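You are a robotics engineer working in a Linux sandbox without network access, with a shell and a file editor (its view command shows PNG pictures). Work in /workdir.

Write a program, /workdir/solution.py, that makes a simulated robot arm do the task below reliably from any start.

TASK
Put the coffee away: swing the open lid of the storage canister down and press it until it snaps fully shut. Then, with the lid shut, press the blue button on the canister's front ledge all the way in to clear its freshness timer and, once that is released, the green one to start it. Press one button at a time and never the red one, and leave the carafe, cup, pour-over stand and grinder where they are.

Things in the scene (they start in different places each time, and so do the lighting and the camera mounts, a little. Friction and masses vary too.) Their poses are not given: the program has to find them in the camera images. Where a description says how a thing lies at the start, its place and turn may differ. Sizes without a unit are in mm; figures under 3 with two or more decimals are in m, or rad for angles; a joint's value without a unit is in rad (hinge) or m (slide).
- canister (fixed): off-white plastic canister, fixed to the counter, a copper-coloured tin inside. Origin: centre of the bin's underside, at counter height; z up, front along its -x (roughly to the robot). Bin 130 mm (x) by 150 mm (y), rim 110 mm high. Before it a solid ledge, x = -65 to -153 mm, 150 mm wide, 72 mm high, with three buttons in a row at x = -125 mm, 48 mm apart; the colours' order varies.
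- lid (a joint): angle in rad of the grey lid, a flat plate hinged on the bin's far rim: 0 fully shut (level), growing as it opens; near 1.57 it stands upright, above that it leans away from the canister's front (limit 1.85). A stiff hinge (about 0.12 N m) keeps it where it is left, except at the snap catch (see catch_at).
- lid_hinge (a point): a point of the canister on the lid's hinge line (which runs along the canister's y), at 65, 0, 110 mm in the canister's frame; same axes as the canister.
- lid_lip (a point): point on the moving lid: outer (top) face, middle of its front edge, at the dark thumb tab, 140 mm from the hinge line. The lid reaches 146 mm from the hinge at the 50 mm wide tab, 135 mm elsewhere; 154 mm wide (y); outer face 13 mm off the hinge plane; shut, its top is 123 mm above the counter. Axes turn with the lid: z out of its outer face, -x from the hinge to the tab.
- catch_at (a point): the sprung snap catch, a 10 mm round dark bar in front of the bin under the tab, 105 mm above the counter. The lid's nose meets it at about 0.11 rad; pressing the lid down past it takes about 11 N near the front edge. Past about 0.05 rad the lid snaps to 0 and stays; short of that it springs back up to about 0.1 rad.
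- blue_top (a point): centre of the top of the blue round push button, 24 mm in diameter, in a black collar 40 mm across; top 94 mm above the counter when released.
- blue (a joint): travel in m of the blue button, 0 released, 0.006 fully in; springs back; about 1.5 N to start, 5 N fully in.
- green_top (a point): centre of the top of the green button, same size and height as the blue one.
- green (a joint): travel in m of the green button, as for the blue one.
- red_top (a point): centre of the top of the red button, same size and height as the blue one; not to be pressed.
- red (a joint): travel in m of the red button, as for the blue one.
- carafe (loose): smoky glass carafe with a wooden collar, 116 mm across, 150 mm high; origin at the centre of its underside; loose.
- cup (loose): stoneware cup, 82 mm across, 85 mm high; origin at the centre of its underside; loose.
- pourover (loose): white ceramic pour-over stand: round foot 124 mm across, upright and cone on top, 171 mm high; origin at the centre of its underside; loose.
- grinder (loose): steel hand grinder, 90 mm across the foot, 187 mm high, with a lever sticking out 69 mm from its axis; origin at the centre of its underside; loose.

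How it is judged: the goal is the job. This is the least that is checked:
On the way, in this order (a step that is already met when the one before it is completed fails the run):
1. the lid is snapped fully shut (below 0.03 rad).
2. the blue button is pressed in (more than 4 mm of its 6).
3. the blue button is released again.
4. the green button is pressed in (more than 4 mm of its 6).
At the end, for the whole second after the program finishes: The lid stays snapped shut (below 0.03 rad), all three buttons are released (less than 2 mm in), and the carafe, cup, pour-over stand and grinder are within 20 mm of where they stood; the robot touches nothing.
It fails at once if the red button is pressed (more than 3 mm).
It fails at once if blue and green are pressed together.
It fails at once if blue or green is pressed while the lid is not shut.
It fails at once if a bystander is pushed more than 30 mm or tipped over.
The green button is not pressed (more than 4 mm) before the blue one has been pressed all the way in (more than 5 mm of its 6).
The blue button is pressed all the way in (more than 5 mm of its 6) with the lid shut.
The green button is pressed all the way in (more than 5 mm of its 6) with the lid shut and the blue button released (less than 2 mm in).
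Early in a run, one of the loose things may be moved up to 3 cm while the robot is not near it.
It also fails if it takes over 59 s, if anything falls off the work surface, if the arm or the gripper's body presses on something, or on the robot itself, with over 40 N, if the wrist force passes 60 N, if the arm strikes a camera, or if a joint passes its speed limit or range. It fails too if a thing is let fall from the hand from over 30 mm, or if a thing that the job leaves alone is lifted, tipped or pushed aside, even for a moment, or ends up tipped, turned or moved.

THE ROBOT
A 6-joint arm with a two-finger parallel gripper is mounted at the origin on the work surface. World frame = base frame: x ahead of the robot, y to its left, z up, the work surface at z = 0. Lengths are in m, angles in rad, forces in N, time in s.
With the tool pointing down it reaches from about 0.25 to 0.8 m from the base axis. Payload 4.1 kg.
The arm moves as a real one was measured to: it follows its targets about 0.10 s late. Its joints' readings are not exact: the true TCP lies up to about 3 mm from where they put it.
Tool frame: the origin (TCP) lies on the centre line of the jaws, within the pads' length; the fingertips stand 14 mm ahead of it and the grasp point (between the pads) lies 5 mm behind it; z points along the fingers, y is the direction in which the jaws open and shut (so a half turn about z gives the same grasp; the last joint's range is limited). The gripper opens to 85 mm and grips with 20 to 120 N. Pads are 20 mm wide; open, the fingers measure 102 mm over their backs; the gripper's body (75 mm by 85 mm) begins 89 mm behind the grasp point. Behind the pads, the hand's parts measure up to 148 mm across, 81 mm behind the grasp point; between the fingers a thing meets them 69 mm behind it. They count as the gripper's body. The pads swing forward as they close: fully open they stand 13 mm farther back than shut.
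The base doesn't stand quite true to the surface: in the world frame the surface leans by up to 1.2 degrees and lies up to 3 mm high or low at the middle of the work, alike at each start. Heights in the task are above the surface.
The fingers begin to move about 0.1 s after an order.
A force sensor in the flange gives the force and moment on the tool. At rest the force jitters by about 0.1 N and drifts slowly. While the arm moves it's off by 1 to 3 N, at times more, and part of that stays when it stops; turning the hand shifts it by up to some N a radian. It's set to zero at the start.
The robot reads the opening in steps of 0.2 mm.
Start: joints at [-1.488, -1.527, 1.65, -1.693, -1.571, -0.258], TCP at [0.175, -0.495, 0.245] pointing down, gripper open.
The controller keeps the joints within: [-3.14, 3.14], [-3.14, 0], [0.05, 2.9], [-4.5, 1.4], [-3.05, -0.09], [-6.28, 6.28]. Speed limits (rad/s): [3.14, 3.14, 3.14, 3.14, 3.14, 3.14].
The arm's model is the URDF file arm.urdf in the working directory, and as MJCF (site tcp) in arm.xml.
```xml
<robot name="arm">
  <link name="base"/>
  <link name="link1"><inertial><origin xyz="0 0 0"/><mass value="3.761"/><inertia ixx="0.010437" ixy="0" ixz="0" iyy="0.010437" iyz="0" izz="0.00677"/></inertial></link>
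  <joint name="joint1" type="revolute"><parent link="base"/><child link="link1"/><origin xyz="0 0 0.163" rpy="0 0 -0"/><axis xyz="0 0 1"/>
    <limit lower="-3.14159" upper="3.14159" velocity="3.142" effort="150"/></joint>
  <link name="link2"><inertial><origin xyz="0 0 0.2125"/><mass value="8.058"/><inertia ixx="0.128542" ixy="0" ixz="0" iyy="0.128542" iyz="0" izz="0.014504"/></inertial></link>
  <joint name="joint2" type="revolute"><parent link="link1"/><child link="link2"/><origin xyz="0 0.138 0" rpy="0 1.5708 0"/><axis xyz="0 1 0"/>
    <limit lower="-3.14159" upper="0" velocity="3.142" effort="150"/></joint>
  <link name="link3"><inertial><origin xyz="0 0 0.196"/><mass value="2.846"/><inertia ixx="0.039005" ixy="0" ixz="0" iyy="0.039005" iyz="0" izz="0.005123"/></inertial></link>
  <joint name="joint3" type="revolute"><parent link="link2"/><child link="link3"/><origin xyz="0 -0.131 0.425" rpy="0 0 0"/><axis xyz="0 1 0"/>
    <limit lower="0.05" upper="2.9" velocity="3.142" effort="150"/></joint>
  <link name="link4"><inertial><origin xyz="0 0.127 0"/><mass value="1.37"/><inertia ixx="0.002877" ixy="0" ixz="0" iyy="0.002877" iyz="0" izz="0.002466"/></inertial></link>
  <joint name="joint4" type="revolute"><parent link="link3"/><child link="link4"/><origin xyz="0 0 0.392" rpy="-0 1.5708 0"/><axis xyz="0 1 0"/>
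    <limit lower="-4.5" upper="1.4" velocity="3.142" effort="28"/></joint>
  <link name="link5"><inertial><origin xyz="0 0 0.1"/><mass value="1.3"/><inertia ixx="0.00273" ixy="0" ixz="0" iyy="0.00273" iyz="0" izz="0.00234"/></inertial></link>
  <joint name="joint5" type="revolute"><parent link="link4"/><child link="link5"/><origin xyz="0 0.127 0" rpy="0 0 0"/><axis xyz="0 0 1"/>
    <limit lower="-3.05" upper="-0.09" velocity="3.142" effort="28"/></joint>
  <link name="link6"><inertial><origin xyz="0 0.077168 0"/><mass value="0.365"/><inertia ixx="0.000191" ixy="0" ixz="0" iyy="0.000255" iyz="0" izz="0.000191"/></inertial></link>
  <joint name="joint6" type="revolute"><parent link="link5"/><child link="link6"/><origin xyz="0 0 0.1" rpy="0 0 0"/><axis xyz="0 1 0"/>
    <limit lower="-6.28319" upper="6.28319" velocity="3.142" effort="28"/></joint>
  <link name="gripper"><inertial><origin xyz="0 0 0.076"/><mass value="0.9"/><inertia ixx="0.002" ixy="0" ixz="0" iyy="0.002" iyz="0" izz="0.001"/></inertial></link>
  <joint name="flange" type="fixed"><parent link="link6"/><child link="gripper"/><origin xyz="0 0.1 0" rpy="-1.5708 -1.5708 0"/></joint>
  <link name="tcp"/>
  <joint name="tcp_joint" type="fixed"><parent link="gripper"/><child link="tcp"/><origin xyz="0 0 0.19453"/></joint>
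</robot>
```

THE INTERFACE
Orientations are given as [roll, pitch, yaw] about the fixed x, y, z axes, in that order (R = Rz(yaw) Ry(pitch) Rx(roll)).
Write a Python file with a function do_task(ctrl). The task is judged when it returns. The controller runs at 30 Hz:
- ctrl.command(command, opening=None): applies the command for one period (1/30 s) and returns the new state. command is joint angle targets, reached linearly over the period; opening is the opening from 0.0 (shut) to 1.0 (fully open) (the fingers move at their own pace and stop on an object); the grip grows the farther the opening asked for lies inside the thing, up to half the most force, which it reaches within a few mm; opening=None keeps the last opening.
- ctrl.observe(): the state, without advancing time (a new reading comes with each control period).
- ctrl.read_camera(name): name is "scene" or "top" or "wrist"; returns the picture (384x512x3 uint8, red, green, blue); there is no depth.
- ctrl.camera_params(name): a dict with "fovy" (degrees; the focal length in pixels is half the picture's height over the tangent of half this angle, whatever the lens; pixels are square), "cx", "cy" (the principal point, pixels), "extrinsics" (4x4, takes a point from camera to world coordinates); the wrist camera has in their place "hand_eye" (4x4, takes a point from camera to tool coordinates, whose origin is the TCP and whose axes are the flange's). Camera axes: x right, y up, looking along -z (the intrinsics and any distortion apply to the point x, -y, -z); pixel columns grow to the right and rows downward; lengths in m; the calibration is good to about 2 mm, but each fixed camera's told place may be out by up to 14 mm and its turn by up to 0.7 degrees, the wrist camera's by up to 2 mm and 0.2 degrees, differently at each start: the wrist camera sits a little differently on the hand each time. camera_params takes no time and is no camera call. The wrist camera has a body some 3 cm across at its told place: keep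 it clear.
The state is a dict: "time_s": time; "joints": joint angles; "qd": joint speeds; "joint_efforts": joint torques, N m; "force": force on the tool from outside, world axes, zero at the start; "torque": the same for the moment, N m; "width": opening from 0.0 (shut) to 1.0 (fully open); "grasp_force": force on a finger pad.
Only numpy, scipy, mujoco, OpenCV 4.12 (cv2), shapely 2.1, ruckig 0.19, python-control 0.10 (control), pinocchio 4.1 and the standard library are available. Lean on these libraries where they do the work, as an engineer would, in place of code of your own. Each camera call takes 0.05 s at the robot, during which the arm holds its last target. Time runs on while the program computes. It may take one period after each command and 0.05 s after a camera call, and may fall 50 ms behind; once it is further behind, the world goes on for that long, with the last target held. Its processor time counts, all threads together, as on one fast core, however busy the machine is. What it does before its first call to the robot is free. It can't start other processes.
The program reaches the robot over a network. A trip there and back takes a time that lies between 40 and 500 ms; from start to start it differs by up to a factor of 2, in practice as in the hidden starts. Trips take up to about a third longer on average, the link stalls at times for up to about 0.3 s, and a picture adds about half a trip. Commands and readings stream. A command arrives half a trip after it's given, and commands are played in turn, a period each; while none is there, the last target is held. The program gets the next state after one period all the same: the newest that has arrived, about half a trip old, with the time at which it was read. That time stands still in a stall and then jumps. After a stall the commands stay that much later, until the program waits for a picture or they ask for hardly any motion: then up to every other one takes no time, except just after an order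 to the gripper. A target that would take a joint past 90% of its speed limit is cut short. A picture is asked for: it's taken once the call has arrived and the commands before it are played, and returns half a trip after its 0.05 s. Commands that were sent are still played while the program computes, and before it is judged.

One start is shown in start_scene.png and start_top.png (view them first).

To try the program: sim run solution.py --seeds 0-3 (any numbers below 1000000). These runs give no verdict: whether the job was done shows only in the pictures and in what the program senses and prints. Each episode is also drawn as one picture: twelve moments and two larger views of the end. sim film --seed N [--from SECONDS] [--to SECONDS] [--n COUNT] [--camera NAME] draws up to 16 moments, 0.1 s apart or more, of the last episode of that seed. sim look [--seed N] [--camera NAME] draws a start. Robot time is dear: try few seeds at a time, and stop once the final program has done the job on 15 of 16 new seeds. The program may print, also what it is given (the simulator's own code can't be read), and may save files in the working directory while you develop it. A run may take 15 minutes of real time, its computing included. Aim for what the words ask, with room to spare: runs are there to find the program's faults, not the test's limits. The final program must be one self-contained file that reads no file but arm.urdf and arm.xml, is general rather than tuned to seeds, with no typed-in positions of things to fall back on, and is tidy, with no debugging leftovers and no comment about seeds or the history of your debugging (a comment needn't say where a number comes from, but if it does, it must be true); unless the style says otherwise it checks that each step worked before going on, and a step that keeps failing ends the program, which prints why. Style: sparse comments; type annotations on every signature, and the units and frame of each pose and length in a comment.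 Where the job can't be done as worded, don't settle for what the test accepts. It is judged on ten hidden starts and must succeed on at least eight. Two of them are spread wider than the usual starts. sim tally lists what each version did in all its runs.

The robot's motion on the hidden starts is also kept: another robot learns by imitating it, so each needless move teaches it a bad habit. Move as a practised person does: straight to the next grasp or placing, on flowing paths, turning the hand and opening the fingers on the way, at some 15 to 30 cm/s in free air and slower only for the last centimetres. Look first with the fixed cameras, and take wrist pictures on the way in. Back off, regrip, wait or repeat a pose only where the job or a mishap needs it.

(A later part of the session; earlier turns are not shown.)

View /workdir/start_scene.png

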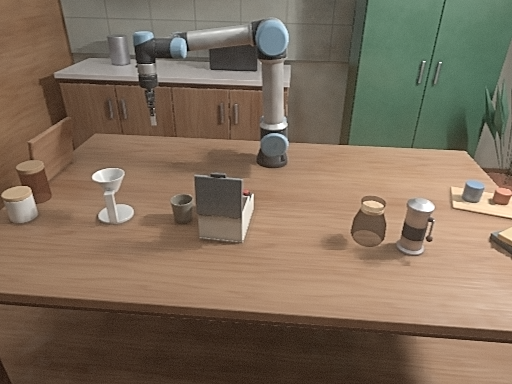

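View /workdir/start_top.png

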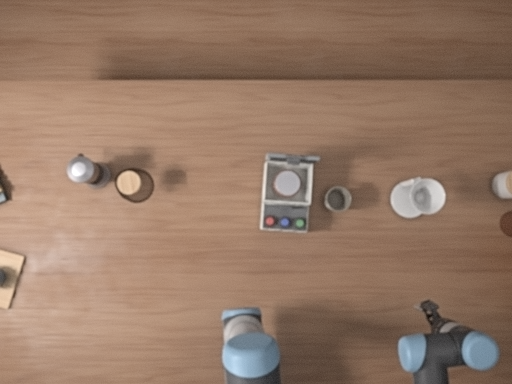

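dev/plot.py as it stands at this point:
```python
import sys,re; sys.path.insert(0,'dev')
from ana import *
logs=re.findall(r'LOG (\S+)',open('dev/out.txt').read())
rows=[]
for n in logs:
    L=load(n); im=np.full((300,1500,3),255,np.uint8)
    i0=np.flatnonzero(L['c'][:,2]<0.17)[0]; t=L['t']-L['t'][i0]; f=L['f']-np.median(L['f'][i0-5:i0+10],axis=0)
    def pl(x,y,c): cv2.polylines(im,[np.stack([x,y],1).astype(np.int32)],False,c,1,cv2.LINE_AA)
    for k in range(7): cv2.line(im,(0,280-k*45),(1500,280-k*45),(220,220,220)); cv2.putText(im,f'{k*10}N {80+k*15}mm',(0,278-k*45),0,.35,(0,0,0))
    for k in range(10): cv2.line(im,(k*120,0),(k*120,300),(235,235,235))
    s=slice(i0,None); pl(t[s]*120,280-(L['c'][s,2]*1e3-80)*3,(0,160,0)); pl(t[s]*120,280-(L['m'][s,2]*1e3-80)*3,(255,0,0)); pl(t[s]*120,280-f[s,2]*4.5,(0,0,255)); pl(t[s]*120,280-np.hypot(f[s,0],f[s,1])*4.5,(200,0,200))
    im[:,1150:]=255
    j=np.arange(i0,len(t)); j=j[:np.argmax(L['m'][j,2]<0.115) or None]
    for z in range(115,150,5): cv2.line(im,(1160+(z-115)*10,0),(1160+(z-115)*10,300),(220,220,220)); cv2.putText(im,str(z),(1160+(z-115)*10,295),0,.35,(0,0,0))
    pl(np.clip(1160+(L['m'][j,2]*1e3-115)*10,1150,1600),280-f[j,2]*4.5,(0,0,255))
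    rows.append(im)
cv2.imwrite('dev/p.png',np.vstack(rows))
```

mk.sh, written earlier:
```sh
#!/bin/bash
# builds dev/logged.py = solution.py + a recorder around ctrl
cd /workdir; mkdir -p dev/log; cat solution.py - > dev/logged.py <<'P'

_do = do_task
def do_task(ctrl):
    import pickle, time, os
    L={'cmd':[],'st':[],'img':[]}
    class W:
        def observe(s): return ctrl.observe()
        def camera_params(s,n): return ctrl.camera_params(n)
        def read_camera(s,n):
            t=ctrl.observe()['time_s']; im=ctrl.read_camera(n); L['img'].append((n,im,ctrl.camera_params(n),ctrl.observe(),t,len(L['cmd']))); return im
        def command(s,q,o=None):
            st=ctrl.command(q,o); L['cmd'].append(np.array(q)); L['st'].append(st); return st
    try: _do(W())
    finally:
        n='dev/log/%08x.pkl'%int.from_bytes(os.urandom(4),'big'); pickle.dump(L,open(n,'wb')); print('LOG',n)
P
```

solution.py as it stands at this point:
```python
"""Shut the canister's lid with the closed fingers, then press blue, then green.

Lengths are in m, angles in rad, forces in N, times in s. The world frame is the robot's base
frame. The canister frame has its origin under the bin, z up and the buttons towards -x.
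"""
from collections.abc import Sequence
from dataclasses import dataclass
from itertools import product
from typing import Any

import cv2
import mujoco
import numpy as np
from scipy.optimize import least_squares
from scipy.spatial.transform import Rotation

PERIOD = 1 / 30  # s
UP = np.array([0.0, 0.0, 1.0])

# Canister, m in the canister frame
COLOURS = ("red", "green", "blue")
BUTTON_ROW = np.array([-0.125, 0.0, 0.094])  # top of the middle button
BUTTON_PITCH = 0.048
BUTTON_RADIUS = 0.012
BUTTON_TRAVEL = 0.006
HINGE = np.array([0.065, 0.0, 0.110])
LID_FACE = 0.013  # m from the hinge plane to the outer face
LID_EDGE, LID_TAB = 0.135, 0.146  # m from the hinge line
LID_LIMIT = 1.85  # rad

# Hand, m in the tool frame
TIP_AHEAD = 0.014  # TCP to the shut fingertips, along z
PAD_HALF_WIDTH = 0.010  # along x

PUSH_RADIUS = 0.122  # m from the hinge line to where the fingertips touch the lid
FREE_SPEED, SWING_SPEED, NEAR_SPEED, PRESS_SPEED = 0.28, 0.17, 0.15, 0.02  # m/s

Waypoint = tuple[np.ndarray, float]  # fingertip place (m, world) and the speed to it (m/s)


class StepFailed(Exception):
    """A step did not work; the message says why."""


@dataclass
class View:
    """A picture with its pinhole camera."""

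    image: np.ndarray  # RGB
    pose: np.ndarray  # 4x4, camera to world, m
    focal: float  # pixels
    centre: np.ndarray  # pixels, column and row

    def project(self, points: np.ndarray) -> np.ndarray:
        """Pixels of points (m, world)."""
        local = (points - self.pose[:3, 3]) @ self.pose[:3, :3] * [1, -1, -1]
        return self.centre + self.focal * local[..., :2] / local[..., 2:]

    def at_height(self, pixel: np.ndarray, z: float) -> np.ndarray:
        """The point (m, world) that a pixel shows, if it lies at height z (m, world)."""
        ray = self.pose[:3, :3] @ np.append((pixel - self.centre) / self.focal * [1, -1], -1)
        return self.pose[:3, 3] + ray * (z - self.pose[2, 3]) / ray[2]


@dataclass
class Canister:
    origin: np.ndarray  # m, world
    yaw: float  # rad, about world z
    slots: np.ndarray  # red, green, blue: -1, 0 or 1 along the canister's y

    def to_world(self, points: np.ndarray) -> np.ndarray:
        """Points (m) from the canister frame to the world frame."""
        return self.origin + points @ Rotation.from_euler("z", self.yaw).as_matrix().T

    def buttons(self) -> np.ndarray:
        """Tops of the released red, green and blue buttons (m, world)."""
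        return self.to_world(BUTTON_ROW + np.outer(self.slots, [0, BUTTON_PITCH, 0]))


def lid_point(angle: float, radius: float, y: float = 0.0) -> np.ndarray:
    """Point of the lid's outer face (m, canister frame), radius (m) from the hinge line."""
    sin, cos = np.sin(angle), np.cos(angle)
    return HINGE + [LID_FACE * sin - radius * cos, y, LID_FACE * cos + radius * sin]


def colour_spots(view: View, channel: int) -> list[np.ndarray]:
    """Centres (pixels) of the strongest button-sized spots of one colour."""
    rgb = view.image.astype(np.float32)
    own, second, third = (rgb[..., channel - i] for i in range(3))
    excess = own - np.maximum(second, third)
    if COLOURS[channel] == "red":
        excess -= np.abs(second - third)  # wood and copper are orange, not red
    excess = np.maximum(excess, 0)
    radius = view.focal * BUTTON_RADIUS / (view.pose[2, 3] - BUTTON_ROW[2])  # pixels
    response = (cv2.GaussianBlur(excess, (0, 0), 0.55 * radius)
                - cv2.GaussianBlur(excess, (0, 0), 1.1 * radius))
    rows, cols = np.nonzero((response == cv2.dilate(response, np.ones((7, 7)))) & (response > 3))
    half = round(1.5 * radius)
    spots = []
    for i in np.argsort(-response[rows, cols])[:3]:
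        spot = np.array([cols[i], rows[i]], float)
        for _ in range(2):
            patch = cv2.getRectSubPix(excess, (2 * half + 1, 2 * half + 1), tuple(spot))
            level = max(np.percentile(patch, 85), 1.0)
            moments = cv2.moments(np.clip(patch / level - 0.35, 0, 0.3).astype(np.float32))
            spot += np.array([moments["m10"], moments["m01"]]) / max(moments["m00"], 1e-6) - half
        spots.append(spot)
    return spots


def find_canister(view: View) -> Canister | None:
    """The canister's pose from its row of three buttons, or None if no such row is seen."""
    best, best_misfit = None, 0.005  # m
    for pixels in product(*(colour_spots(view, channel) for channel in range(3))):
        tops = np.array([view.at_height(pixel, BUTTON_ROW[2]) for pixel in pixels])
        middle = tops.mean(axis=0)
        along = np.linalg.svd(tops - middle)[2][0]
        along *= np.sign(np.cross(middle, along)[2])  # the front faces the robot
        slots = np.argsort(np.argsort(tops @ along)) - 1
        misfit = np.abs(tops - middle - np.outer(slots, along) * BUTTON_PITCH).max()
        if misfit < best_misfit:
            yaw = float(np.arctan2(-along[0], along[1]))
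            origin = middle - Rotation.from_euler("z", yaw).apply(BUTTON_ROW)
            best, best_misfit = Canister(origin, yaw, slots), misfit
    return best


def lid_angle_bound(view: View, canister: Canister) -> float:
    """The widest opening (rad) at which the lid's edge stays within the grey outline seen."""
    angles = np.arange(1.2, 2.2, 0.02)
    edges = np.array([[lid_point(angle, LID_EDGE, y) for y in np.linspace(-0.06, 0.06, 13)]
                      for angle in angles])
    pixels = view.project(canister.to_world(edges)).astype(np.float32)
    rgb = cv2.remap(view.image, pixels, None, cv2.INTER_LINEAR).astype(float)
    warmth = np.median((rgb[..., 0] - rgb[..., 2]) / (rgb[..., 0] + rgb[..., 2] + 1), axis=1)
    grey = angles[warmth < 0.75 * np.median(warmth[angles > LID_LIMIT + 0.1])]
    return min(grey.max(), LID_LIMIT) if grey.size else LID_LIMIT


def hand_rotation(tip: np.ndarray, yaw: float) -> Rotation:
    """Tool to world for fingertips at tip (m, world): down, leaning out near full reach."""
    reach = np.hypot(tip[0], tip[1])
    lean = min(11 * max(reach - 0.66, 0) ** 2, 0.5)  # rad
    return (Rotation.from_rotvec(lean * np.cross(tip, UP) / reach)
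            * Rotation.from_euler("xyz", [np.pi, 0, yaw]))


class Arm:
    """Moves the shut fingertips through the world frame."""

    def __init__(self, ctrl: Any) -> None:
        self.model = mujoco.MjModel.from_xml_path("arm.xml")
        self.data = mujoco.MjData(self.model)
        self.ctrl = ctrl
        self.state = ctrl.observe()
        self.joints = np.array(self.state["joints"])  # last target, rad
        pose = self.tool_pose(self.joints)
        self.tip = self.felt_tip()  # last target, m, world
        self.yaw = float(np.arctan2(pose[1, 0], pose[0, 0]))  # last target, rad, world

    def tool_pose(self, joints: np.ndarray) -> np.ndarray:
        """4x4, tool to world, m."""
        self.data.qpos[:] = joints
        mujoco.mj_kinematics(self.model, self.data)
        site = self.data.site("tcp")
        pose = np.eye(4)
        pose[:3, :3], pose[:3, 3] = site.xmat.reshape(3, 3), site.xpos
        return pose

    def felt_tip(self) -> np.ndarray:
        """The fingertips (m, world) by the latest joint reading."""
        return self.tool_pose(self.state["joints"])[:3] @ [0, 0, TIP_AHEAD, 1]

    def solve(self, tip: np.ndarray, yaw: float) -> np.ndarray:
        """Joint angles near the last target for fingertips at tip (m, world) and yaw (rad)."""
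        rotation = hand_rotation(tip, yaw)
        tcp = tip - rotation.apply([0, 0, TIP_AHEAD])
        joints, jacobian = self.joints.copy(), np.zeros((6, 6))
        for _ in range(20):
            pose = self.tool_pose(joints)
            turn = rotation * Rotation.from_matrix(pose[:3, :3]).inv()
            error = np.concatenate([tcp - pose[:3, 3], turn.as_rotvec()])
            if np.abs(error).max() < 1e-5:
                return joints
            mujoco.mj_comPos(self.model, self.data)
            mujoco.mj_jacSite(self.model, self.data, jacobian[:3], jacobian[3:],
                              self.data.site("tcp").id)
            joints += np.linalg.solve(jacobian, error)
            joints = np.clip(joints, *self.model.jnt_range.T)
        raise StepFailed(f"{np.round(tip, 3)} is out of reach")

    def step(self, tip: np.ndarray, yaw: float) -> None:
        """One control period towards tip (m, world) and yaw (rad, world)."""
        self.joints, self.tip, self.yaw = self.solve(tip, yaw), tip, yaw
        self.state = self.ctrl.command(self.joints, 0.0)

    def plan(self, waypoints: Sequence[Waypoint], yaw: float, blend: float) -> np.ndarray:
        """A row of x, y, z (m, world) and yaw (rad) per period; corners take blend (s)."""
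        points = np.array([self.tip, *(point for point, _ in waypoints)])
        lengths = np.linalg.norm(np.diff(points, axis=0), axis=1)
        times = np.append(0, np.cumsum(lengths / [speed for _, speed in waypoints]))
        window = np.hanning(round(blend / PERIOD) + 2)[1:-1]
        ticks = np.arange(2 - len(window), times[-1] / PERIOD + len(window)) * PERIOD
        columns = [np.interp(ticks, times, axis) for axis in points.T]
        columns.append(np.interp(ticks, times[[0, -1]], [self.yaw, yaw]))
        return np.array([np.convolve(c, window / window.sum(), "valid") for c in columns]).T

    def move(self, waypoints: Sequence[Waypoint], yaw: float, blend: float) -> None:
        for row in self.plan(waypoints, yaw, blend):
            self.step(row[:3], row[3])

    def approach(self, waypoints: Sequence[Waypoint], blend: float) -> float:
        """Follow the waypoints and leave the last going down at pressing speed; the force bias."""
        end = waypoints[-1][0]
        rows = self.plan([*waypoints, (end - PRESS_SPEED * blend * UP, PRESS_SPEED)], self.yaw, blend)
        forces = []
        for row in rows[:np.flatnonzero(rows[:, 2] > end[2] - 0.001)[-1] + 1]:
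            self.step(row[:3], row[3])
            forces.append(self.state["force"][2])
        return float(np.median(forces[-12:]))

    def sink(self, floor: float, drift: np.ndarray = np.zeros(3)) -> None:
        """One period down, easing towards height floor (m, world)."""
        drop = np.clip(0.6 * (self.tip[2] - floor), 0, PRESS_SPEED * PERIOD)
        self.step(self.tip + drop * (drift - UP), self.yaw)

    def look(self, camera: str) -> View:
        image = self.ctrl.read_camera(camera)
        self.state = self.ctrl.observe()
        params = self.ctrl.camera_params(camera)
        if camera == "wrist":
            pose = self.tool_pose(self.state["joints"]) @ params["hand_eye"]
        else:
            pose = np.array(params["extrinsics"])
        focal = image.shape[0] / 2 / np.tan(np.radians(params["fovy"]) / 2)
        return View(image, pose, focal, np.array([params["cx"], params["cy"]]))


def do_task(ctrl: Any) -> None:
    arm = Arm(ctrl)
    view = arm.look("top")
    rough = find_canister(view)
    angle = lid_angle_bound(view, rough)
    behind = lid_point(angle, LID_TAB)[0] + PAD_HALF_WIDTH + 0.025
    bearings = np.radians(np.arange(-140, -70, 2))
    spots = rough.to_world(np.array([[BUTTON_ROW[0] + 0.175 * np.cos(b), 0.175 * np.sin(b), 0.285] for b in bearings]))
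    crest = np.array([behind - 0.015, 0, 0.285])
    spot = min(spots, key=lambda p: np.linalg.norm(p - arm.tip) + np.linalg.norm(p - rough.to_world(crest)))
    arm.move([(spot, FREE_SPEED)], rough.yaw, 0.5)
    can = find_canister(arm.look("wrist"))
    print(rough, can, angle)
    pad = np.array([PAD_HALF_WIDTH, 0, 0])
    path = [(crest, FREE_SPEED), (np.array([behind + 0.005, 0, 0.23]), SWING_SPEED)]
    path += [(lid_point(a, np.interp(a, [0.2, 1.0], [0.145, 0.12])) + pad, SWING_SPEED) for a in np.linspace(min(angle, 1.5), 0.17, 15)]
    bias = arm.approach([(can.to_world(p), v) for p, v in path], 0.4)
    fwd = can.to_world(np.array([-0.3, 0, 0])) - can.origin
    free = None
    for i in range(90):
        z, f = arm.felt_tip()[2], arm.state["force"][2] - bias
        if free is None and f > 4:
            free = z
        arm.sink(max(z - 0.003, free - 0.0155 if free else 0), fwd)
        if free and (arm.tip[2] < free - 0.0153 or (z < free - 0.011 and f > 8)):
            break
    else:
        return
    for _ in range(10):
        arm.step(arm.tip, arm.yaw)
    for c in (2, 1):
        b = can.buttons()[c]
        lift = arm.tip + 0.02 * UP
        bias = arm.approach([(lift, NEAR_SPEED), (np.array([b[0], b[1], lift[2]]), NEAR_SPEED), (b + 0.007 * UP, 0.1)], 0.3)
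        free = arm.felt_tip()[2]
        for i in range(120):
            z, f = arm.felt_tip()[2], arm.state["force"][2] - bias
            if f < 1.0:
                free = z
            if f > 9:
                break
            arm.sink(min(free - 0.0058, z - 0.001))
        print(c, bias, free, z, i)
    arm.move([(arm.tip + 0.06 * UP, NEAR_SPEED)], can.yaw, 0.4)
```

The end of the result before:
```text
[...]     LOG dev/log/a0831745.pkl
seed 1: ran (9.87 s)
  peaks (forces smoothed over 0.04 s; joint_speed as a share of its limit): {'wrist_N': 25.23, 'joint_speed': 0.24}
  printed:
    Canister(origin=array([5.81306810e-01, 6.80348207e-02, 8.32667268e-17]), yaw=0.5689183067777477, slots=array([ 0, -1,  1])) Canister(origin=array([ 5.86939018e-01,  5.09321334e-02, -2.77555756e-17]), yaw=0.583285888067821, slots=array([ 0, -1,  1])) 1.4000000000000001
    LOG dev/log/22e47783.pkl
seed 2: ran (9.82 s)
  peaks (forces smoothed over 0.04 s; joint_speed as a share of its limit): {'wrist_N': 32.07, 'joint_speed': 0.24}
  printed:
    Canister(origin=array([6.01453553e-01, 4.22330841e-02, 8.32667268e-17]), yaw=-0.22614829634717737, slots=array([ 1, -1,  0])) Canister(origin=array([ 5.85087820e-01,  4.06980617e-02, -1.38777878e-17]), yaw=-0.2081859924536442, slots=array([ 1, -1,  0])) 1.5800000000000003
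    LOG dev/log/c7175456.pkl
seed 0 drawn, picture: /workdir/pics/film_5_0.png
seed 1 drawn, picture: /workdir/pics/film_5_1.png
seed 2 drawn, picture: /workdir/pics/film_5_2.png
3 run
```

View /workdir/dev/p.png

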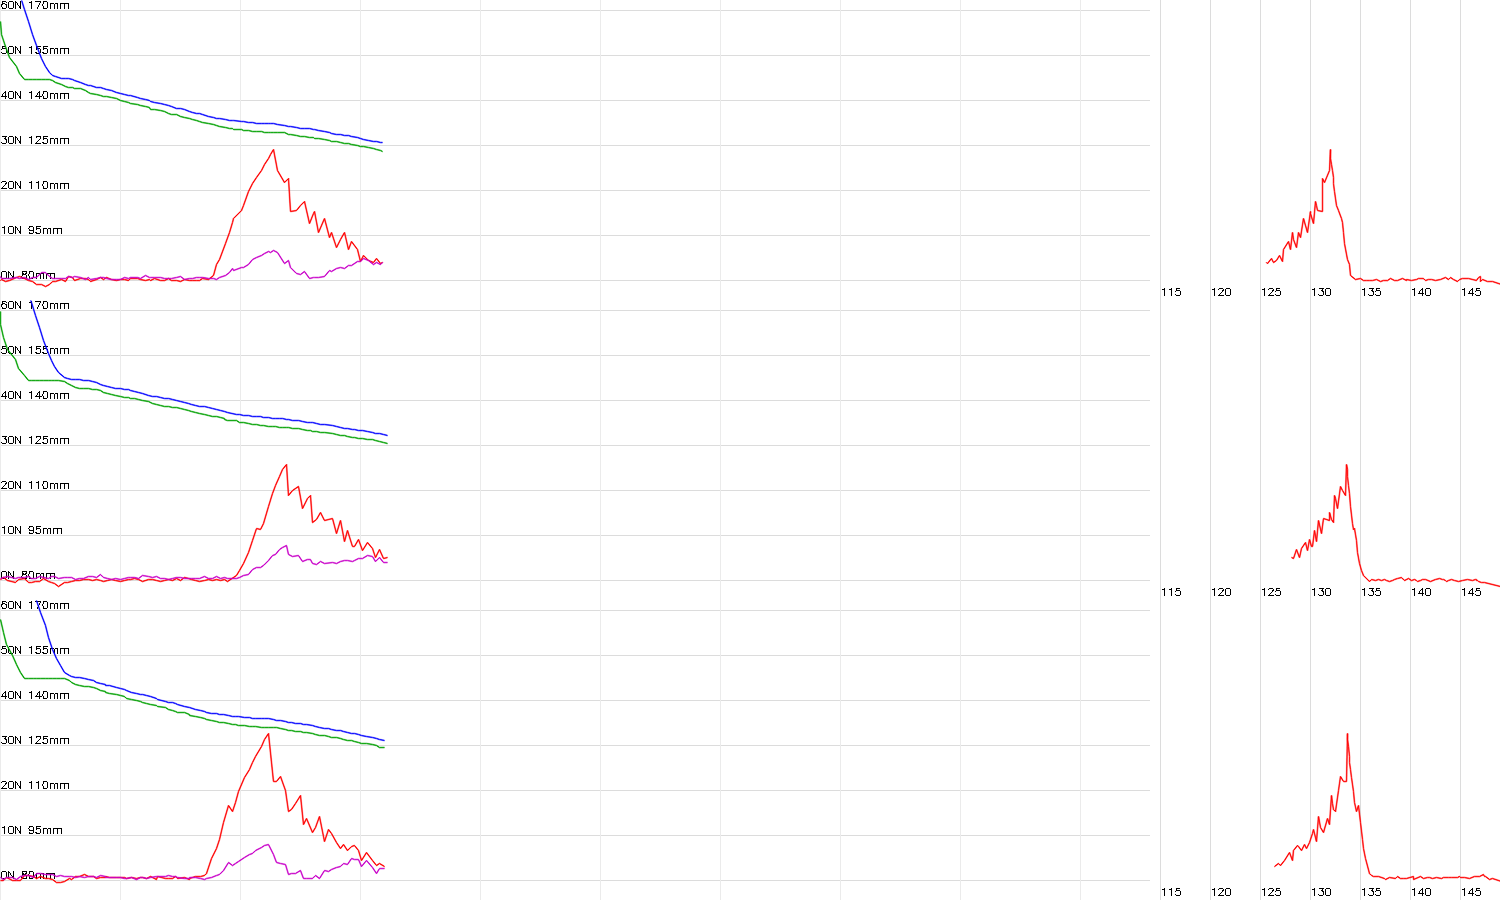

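```bash
cd /workdir; python - <<'E'
s=open('solution.py').read()
s=s.replace("np.clip(0.6 * (self.tip[2] - floor)","np.clip((self.tip[2] - floor)")
a=s.index("    for i in range(90):"); b=s.index("    for c in (2, 1)")
s=s[:a]+'''    for i in range(200):
        z, f = arm.felt_tip()[2], arm.state["force"][2] - bias
        if free is None and f > 4:
            free = z
        arm.sink(min(0.139, z - (0.0015 if free and z < free - 0.0095 else 0.0035)), fwd)
        if free and z < free - 0.011 and f > 8:
            break
    else:
        return
'''+s[b:]
s=s.replace("[0.145, 0.12]","[0.141, 0.12]")
s+='''    arm.look("wrist")
'''
open('solution.py','w').write(s)
E
dev/mk.sh; sim run dev/logged.py --seeds 0,5 | tee dev/out.txt; python dev/plot.py
```

View /workdir/dev/p.png

```text
seed 0: ran (14.89 s)
  peaks (forces smoothed over 0.04 s; joint_speed as a share of its limit): {'wrist_N': 26.86, 'joint_speed': 0.27}
  printed:
    Canister(origin=array([ 6.05750556e-01, -9.42333148e-02,  8.32667268e-17]), yaw=-0.5975236343153628, slots=array([-1,  1,  0])) Canister(origin=array([ 5.97377344e-01, -9.26573970e-02,  4.16333634e-17]), yaw=-0.574139852675397, slots=array([-1,  1,  0])) 1.5000000000000002
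    2 0.4313886907212497 0.09224118066515044 0.0855668940494998 49
    1 0.2925784175752023 0.09313964763017755 0.08640508439675083 44
    LOG dev/log/576a59d9.pkl
seed 5: ran (15.02 s)
  peaks (forces smoothed over 0.04 s; joint_speed as a share of its limit): {'wrist_N': 26.4, 'joint_speed': 0.28}
  printed:
    Canister(origin=array([ 6.55997673e-01, -7.06597937e-03,  8.32667268e-17]), yaw=-0.4628285754951439, slots=array([-1,  1,  0])) Canister(origin=array([ 6.57770666e-01, -4.95967713e-03, -1.38777878e-17]), yaw=-0.4382669889290164, slots=array([-1,  1,  0])) 1.4800000000000002
    2 0.5320811679321087 0.09396732744221858 0.08715951564466277 55
    1 0.13484486360171605 0.09428409458082862 0.08805159481518765 38
    LOG dev/log/aa2b1974.pkl
seed 0 drawn, picture: /workdir/pics/film_7_0.png
seed 5 drawn, picture: /workdir/pics/film_7_5.png
2 run
```

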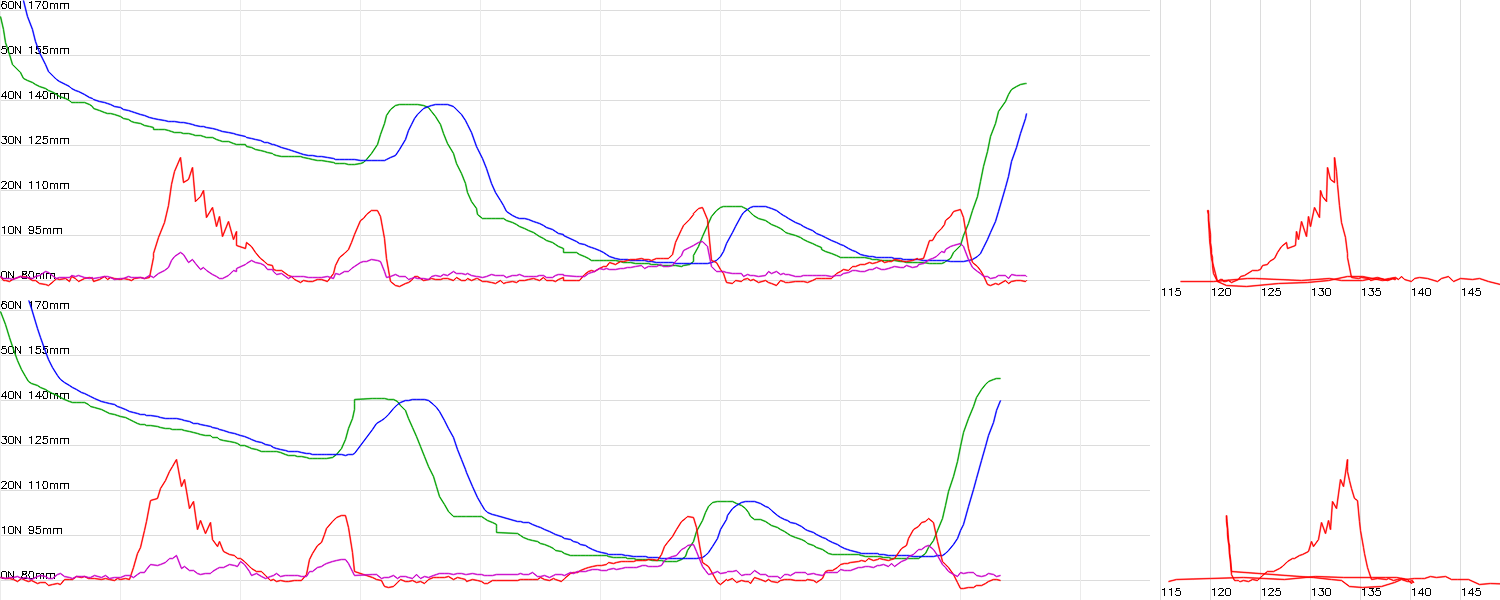

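View /workdir/pics/film_7_5.png

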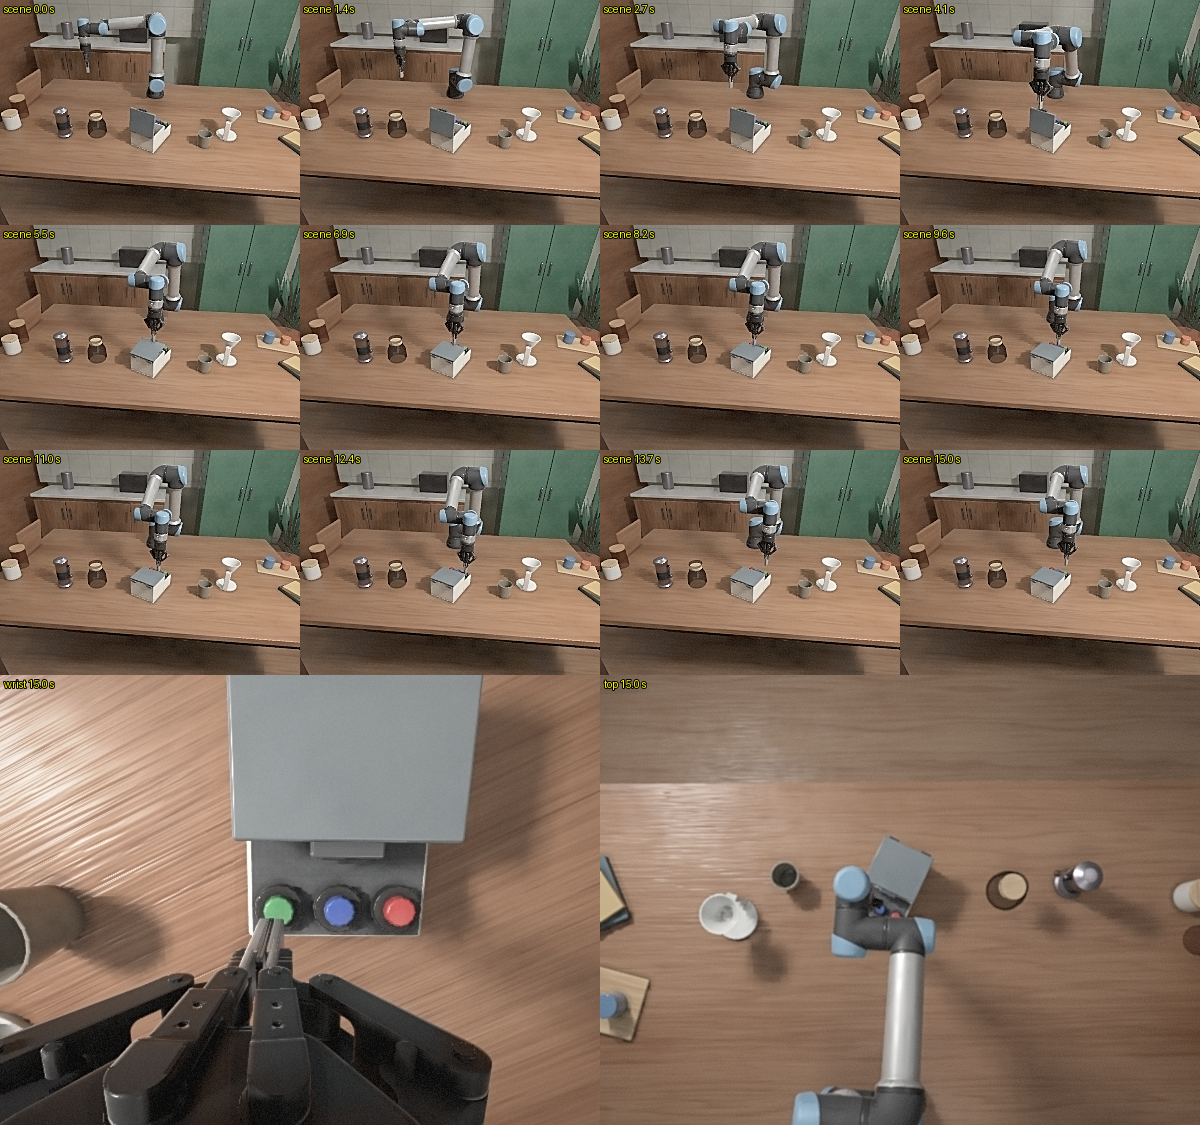

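```bash
cd /workdir; cat > solution.py <<'E'
"""Shut the canister's lid with the closed fingers, then press blue, then green.

Lengths are in m, angles in rad, forces in N, times in s. The world frame is the robot's base
frame. The canister frame has its origin under the bin, z up and the buttons towards -x.
"""
from collections.abc import Sequence
from dataclasses import dataclass
from itertools import product
from typing import Any

import cv2
import mujoco
import numpy as np
from scipy.spatial.transform import Rotation

PERIOD = 1 / 30  # s
ATTEMPTS = 3
UP = np.array([0.0, 0.0, 1.0])

# The canister: m, canister frame
COLOURS = ("red", "green", "blue")
BUTTON_ROW = np.array([-0.125, 0.0, 0.094])  # top of the middle button
BUTTON_PITCH = 0.048
BUTTON_RADIUS = 0.012
HINGE = np.array([0.065, 0.0, 0.110])
LID_FACE = 0.013  # from the hinge plane to the outer face
LID_EDGE, LID_TAB = 0.135, 0.146  # from the hinge line
LID_TOP = HINGE[2] + LID_FACE  # height when shut
LID_LIMIT = 1.85  # rad

# The hand: m, tool frame
TIP_AHEAD = 0.014  # from the TCP to the shut fingertips, along z
PAD_HALF_WIDTH = 0.010  # along x

CRUISE_HEIGHT = 0.285  # m, fingertips above the counter: clears the upright lid
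FREE_SPEED, SWING_SPEED, NEAR_SPEED = 0.28, 0.18, 0.15  # m/s
PRESS_SPEED, CREEP_SPEED = 0.025, 0.0015  # m/s

# Readings come late and the arm is stiff, so a press bounds its force by bounding how far the
# target may lead the measured fingertips.
STOP_LEAD = 0.001  # m, where an end stop may be
STOP_FORCE = 9.0  # N, taken as the end stop

Waypoint = tuple[np.ndarray, float]  # fingertips (m, world) and the speed on the way there (m/s)


class StepFailed(Exception):
    """A step did not work; the message says why."""


@dataclass(frozen=True)
class Stroke:
    """How a thing gives way under the fingertips. Lengths in m along world z, forces in N."""

    travel: float  # from first touch to the end stop, with a little to spare
    least_travel: float  # a stop sooner than this is not the end stop
    above: float  # how much higher than expected the first touch may come
    below: float  # how much lower than expected the end stop is approached at full speed
    lead: float  # of the target over the fingertips until the thing has begun to give
    touch_force: float
    jam_force: float


CATCH = Stroke(travel=0.0135, least_travel=0.0105, above=0.006, below=0.006, lead=0.0035,
               touch_force=3.0, jam_force=45.0)
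BUTTON = Stroke(travel=0.0067, least_travel=0.0045, above=0.004, below=0.0, lead=0.0067,
                touch_force=1.0, jam_force=STOP_FORCE)


@dataclass
class View:
    """A picture with its pinhole camera."""

    image: np.ndarray  # RGB
    pose: np.ndarray  # 4x4, camera to world, m
    focal: float  # pixels
    centre: np.ndarray  # pixels, column and row

    def project(self, points: np.ndarray) -> np.ndarray:
        """Pixels of points (m, world)."""
        local = (points - self.pose[:3, 3]) @ self.pose[:3, :3] * [1, -1, -1]
        return self.centre + self.focal * local[..., :2] / local[..., 2:]

    def at_height(self, pixel: np.ndarray, z: float) -> np.ndarray:
        """The point (m, world) that a pixel shows, if it lies at height z (m, world)."""
        ray = self.pose[:3, :3] @ np.append((pixel - self.centre) / self.focal * [1, -1], -1)
        return self.pose[:3, 3] + ray * (z - self.pose[2, 3]) / ray[2]


@dataclass
class Canister:
    origin: np.ndarray  # m, world
    yaw: float  # rad, about world z
    slots: np.ndarray  # of red, green and blue: -1, 0 or 1 along the canister's y

    def to_world(self, points: np.ndarray) -> np.ndarray:
        """Points (m) from the canister frame to the world frame."""
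        return self.origin + points @ Rotation.from_euler("z", self.yaw).as_matrix().T

    def button(self, colour: str) -> np.ndarray:
        """Top of a released button (m, world)."""
        return self.to_world(BUTTON_ROW + [0, self.slots[COLOURS.index(colour)] * BUTTON_PITCH, 0])


def lid_point(angle: float, radius: float, y: float = 0.0) -> np.ndarray:
    """Point of the lid's outer face (m, canister frame), radius (m) from the hinge line."""
    sin, cos = np.sin(angle), np.cos(angle)
    return HINGE + [LID_FACE * sin - radius * cos, y, LID_FACE * cos + radius * sin]


def colour_spots(view: View, channel: int) -> list[np.ndarray]:
    """Centres (pixels) of the strongest button-sized spots of one colour."""
    own, second, third = (view.image[..., channel - i].astype(np.float32) for i in range(3))
    excess = own - np.maximum(second, third)
    if COLOURS[channel] == "red":
        excess -= np.abs(second - third)  # wood and copper are orange, not red
    excess = np.maximum(excess, 0)
    radius = view.focal * BUTTON_RADIUS / (view.pose[2, 3] - BUTTON_ROW[2])  # pixels
    response = (cv2.GaussianBlur(excess, (0, 0), 0.55 * radius)
                - cv2.GaussianBlur(excess, (0, 0), 1.1 * radius))
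    rows, cols = np.nonzero((response == cv2.dilate(response, np.ones((7, 7)))) & (response > 3))
    half = round(1.5 * radius)
    spots = []
    for i in np.argsort(-response[rows, cols])[:3]:
        spot = np.array([cols[i], rows[i]], float)
        for _ in range(2):
            patch = cv2.getRectSubPix(excess, (2 * half + 1, 2 * half + 1), tuple(spot))
            level = max(np.percentile(patch, 85), 1.0)
            moments = cv2.moments(np.clip(patch / level - 0.35, 0, 0.3).astype(np.float32))
            if moments["m00"] > 0:
                spot += np.array([moments["m10"], moments["m01"]]) / moments["m00"] - half
        spots.append(spot)
    return spots


def find_canister(view: View, yaw_hint: float, base_z: float) -> Canister | None:
    """The canister, from its row of buttons, if seen.

    It stands at height base_z (m, world), within a quarter turn of yaw_hint (rad, world).
    """
    best, best_misfit = None, 0.004  # m
    for pixels in product(*(colour_spots(view, channel) for channel in range(3))):
        tops = np.array([view.at_height(pixel, base_z + BUTTON_ROW[2]) for pixel in pixels])
        middle = tops.mean(axis=0)
        along = np.linalg.svd(tops - middle)[2][0]
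        along *= np.sign(along @ [-np.sin(yaw_hint), np.cos(yaw_hint), 0])
        slots = np.argsort(np.argsort(tops @ along)) - 1
        misfit = np.abs(tops - middle - np.outer(slots, along) * BUTTON_PITCH).max()
        if misfit < best_misfit:
            yaw = float(np.arctan2(-along[0], along[1]))
            origin = middle - Rotation.from_euler("z", yaw).apply(BUTTON_ROW)
            best, best_misfit = Canister(origin, yaw, slots), misfit
    return best


def lid_angle_bound(view: View, canister: Canister) -> float:
    """The widest opening (rad) that keeps the lid's edge within the grey outline on the wood."""
    angles = np.arange(1.2, 2.2, 0.02)
    edges = np.array([[lid_point(angle, LID_EDGE, y) for y in np.linspace(-0.06, 0.06, 13)]
                      for angle in angles])
    pixels = view.project(canister.to_world(edges)).astype(np.float32)
    rgb = cv2.remap(view.image, pixels, None, cv2.INTER_LINEAR).astype(float)
    warmth = np.median((rgb[..., 0] - rgb[..., 2]) / (rgb[..., 0] + rgb[..., 2] + 1), axis=1)
    grey = angles[warmth < 0.75 * np.median(warmth[angles > LID_LIMIT + 0.1])]
    return min(float(grey.max()), LID_LIMIT) if grey.size else LID_LIMIT


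def hand_rotation(tip: np.ndarray, yaw: float) -> Rotation:
    """Tool to world for fingertips at tip (m, world): down, leaning out near full reach."""
    reach = np.hypot(tip[0], tip[1])
    lean = min(11 * max(reach - 0.66, 0) ** 2, 0.5)  # rad
    return (Rotation.from_rotvec(lean * np.cross(tip, UP) / reach)
            * Rotation.from_euler("xyz", [np.pi, 0, yaw]))


class Arm:
    """Moves the shut fingertips through the world frame."""

    def __init__(self, ctrl: Any) -> None:
        self.model = mujoco.MjModel.from_xml_path("arm.xml")
        self.data = mujoco.MjData(self.model)
        self.ctrl = ctrl
        self.state = ctrl.observe()
        self.forces: list[float] = []  # N, world z, one per period
        self.joints = np.array(self.state["joints"])  # last target, rad
        self.tip = self.measured_tip()  # last target, m, world
        pose = self.tool_pose(self.joints)
        self.yaw = float(np.arctan2(pose[1, 0], pose[0, 0]))  # last target, rad, world

    def tool_pose(self, joints: np.ndarray) -> np.ndarray:
        """4x4, tool to world, m."""
        self.data.qpos[:] = joints
        mujoco.mj_kinematics(self.model, self.data)
        site = self.data.site("tcp")
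        pose = np.eye(4)
        pose[:3, :3], pose[:3, 3] = site.xmat.reshape(3, 3), site.xpos
        return pose

    def measured_tip(self) -> np.ndarray:
        """The fingertips (m, world) by the latest joint reading."""
        return self.tool_pose(self.state["joints"])[:3] @ [0, 0, TIP_AHEAD, 1]

    def solve(self, tip: np.ndarray, yaw: float) -> np.ndarray:
        """Joint angles near the last target for tip (m, world) and yaw (rad, world)."""
        rotation = hand_rotation(tip, yaw)
        tcp = tip - rotation.apply([0, 0, TIP_AHEAD])
        joints, jacobian = self.joints, np.zeros((6, 6))
        for _ in range(20):
            pose = self.tool_pose(joints)
            turn = rotation * Rotation.from_matrix(pose[:3, :3]).inv()
            error = np.concatenate([tcp - pose[:3, 3], turn.as_rotvec()])
            if np.abs(error).max() < 1e-5:
                return joints
            mujoco.mj_comPos(self.model, self.data)
            mujoco.mj_jacSite(self.model, self.data, jacobian[:3], jacobian[3:],
                              self.data.site("tcp").id)
            joints = np.clip(joints + np.linalg.solve(jacobian, error), *self.model.jnt_range.T)
        raise StepFailed(f"{np.round(tip, 3)} is out of reach")

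    def step(self, tip: np.ndarray, yaw: float) -> None:
        """One control period towards tip (m, world) and yaw (rad, world)."""
        self.joints, self.tip, self.yaw = self.solve(tip, yaw), tip, yaw
        self.state = self.ctrl.command(self.joints, 0.0)
        self.forces.append(self.state["force"][2])

    def plan(self, waypoints: Sequence[Waypoint], yaw: float, blend: float) -> np.ndarray:
        """A row of x, y, z (m, world) and yaw (rad) per period, corners rounded over blend (s)."""
        points = np.array([self.tip, *(point for point, _ in waypoints)])
        lengths = np.linalg.norm(np.diff(points, axis=0), axis=1)
        times = np.append(0, np.cumsum(lengths / [speed for _, speed in waypoints]))
        window = np.hanning(round(blend / PERIOD) + 2)[1:-1]
        ticks = np.arange(2 - len(window), times[-1] / PERIOD + len(window)) * PERIOD
        columns = [np.interp(ticks, times, axis) for axis in points.T]
        columns.append(np.interp(ticks, times[[0, -1]], [self.yaw, yaw]))
        return np.array([np.convolve(c, window / window.sum(), "valid") for c in columns]).T

    def move(self, waypoints: Sequence[Waypoint], yaw: float, blend: float = 0.45) -> None:
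        """Follow the waypoints to a halt, turning to yaw (rad, world) on the way."""
        for row in self.plan(waypoints, yaw, blend):
            self.step(row[:3], row[3])

    def approach(self, waypoints: Sequence[Waypoint], yaw: float, blend: float) -> None:
        """Like move, but pass the last waypoint going down at pressing speed."""
        end = waypoints[-1][0]
        rows = self.plan([*waypoints, (end - PRESS_SPEED * blend * UP, PRESS_SPEED)], yaw, blend)
        for row in rows[:np.flatnonzero(rows[:, 2] > end[2] - 0.001)[-1] + 1]:
            self.step(row[:3], row[3])

    def press(self, top: float, stroke: Stroke, direction: np.ndarray) -> float | None:
        """Press a thing, expected at height top (m, world), along direction (world, z = -1).

        Returns the height (m, world) of its end stop, or None if that was not reached.
        """
        touch = clear = top + stroke.above  # m, world
        lowest = top - stroke.travel - stroke.below  # m, world
        bias, touched = np.median(self.forces[-8:]), False
        while self.tip[2] > lowest - 0.008:
            z = min(self.measured_tip()[2], clear)
            if z == clear:
                bias = np.median(self.forces[-8:])
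            force = self.forces[-1] - bias
            touched = (touched and touch - z > 0.002) or force > stroke.touch_force
            if not touched:
                touch = z
            if force > STOP_FORCE and touch - z > stroke.least_travel:
                return z
            if force > stroke.jam_force:
                break
            floor = max(touch - stroke.travel, lowest)
            if touch - z < 0.003:
                floor = max(floor, z - stroke.lead)
            drop = self.tip[2] - min(floor, z - STOP_LEAD)
            drop = np.clip(drop, CREEP_SPEED * PERIOD, PRESS_SPEED * PERIOD)
            self.step(self.tip + drop * direction, self.yaw)
        return None

    def wait_above(self, height: float) -> None:
        """Check that the fingertips have risen past height (m, world)."""
        for _ in range(45):
            if self.measured_tip()[2] > height:
                return
            self.step(self.tip, self.yaw)
        raise StepFailed("the fingers did not come clear of the button")

    def look(self, camera: str) -> View:
        image = self.ctrl.read_camera(camera)
        self.state = self.ctrl.observe()
        params = self.ctrl.camera_params(camera)
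        if camera == "wrist":
            pose = self.tool_pose(self.state["joints"]) @ params["hand_eye"]
        else:
            pose = np.array(params["extrinsics"])
        focal = image.shape[0] / 2 / np.tan(np.radians(params["fovy"]) / 2)
        return View(image, pose, focal, np.array([params["cx"], params["cy"]]))


def survey(arm: Arm) -> tuple[Canister, float]:
    """The canister's rough pose and a bound on its lid's angle (rad), from the top camera."""
    for _ in range(ATTEMPTS):
        view = arm.look("top")
        canister = find_canister(view, yaw_hint=0.0, base_z=0.0)
        if canister is not None:
            return canister, lid_angle_bound(view, canister)
    raise StepFailed("the top camera does not show the canister's buttons")


def viewpoint(canister: Canister, start: np.ndarray) -> np.ndarray:
    """Fingertip place that shows the buttons, nearest the way from start to the lid (m, world)."""
    bearings = np.radians(np.arange(-140, -70, 2))  # the fingers hide no button from here
    places = canister.to_world(np.array(
        [[BUTTON_ROW[0] + 0.175 * np.cos(b), 0.175 * np.sin(b), CRUISE_HEIGHT] for b in bearings]))
    lid = canister.to_world(np.array([HINGE[0], 0, CRUISE_HEIGHT]))
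    ways = np.linalg.norm(places - start, axis=1) + np.linalg.norm(places - lid, axis=1)
    return places[np.argmin(ways)]


def locate(arm: Arm, rough: Canister, way: Sequence[Waypoint]) -> Canister:
    """The canister's pose from a wrist picture taken at the end of way."""
    for attempt in range(ATTEMPTS):
        arm.move(way, rough.yaw)
        canister = find_canister(arm.look("wrist"), rough.yaw, rough.origin[2])
        if canister is not None and np.linalg.norm(canister.origin - rough.origin) < 0.07:
            return canister
        in_front = np.array([BUTTON_ROW[0] - 0.05, 0.06 * (attempt - 1), CRUISE_HEIGHT])
        way = [(rough.to_world(in_front), FREE_SPEED)]
    raise StepFailed("the wrist camera does not show the canister's buttons")


def locate_again(arm: Arm, canister: Canister) -> Canister:
    """After a failed press: rise clear of the lid and take a fresh look."""
    overhead = np.append(arm.tip[:2], CRUISE_HEIGHT)  # m, world
    in_front = canister.to_world(np.array([BUTTON_ROW[0] - 0.05, 0, CRUISE_HEIGHT]))
    return locate(arm, canister, [(overhead, SWING_SPEED), (in_front, SWING_SPEED)])


def swing_path(canister: Canister, lid_angle: float) -> list[Waypoint]:
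    """Over the lid, down behind it, then round the hinge to just above the catch."""
    pad = np.array([PAD_HALF_WIDTH, 0, 0])  # m, canister frame: from the pad's edge to its middle
    behind = lid_point(lid_angle, LID_TAB)[0] + PAD_HALF_WIDTH  # m, canister x
    path = [(np.array([behind + 0.012, 0, CRUISE_HEIGHT]), FREE_SPEED),
            (np.array([behind + 0.032, 0, HINGE[2] + 0.12]), SWING_SPEED)]
    for angle in np.linspace(min(lid_angle, 1.5), 0.17, 15):
        radius = np.interp(angle, [0.2, 1.0], [0.141, 0.12])  # m: out to the tab, for leverage
        path.append((lid_point(angle, radius) + pad, SWING_SPEED))
    return [(canister.to_world(point), speed) for point, speed in path]


def shut_lid(arm: Arm, canister: Canister, lid_angle: float) -> Canister:
    """Press the lid through its catch onto the rim; returns the canister at its felt height."""
    for attempt in range(ATTEMPTS):
        if attempt:
            canister = locate_again(arm, canister)
        arm.approach(swing_path(canister, lid_angle), canister.yaw, blend=0.4)
        # Drawing a little towards the front makes the fingertips' friction help the lid down.
        direction = canister.to_world(np.array([-0.3, 0, -1])) - canister.origin
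        stop = arm.press(canister.origin[2] + LID_TOP + CATCH.travel, CATCH, direction)
        if stop is not None:
            return Canister(np.append(canister.origin[:2], stop - LID_TOP), canister.yaw,
                            canister.slots)
        print("The lid did not go through its catch.")
    raise StepFailed("the lid would not snap shut")


def press_button(arm: Arm, canister: Canister, colour: str) -> Canister:
    """Hop to a button and press it to its end stop; returns the latest canister pose."""
    for attempt in range(ATTEMPTS):
        if attempt:
            canister = locate_again(arm, canister)
        top = canister.button(colour)
        height = max(arm.tip[2] + 0.010, top[2] + 0.016)  # m, world: clear of lid and buttons
        arm.approach([(np.append(arm.tip[:2], height), NEAR_SPEED),
                      (np.append(top[:2], height), NEAR_SPEED),
                      (top + 0.007 * UP, NEAR_SPEED)], canister.yaw, blend=0.3)
        arm.wait_above(top[2] + BUTTON.above)  # so the button before is released
        if arm.press(top[2], BUTTON, -UP) is not None:
            return canister
        print(f"The {colour} button did not go all the way in.")
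    raise StepFailed(f"the {colour} button could not be pressed")


def withdraw(arm: Arm) -> None:
    pressed = arm.tip  # m, world
    arm.move([(pressed + 0.05 * UP, NEAR_SPEED)], arm.yaw)
    arm.wait_above(pressed[2] + 0.015)


def do_task(ctrl: Any) -> None:
    cv2.setNumThreads(1)
    arm = Arm(ctrl)
    try:
        try:
            rough, lid_angle = survey(arm)
            canister = locate(arm, rough, [(viewpoint(rough, arm.tip), FREE_SPEED)])
            canister = shut_lid(arm, canister, lid_angle)
            for colour in ("blue", "green"):
                canister = press_button(arm, canister, colour)
        finally:
            withdraw(arm)
    except StepFailed as failure:
        print(f"Stopped: {failure}.")
    else:
        print("Done: lid shut, blue then green pressed and released.")
E
cat > dev/offline.py <<'E'
import sys;sys.path.insert(0,'.')
import numpy as np, solution as S, itertools
class C:
    def __init__(s): s.q=np.array([-1.488, -1.527, 1.65, -1.693, -1.571, -0.258]); s.Q=[s.q]
    def observe(s): return {'joints':s.q,'force':np.zeros(3)}
    def command(s,q,o): s.q=q; s.Q.append(q); return s.observe()
worst=[]
for x,y,yaw,th in itertools.product([.5,.6,.72],[-.22,0,.22],[-1.2,0,1.2],[1.2,1.55,1.85]):
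    c=C();a=S.Arm(c);can=S.Canister(np.array([x,y,0]),yaw,np.array([-1,0,1]))
    try:
        a.move([(S.viewpoint(can,a.tip),S.FREE_SPEED)],yaw); n=len(c.Q)
        a.approach(S.swing_path(can,th),yaw,.4)
    except S.StepFailed as e: print('FAIL',x,y,yaw,th,e); continue
    Q=np.array(c.Q); T=np.array([a.tool_pose(q)[:3]@[0,0,.014,1] for q in Q[n:]])
    L=(T-can.origin)@S.Rotation.from_euler('z',yaw).as_matrix()
    k=np.argmax(L[:,0]); tab=S.lid_point(th,.146)
    d=np.hypot(np.maximum(np.abs(L[:k,0]-tab[0])-.01,0),np.maximum(L[:k,2]-tab[2],0)).min()
    worst.append((np.abs(np.diff(Q,axis=0)).max()*30,Q[:,2].min(),d,np.abs(L[k,1]),L[k:,2].max(),np.linalg.norm(np.diff(T,2,axis=0),axis=1).max()*900))
w=np.array(worst);print('speed, elbow, clearance, y, z, acc\n',w.min(0),w.max(0))
E
python dev/offline.py
```

```text
speed, elbow, clearance, y, z, acc
 [6.41923994e-01 8.52102788e-01 2.07211440e-02 1.16711731e-11
 2.39231880e-01 1.27415606e+00] [1.67023795e+00 1.56679172e+00 2.43695476e-02 1.64946845e-09
 2.43533770e-01 1.37186376e+00]
```

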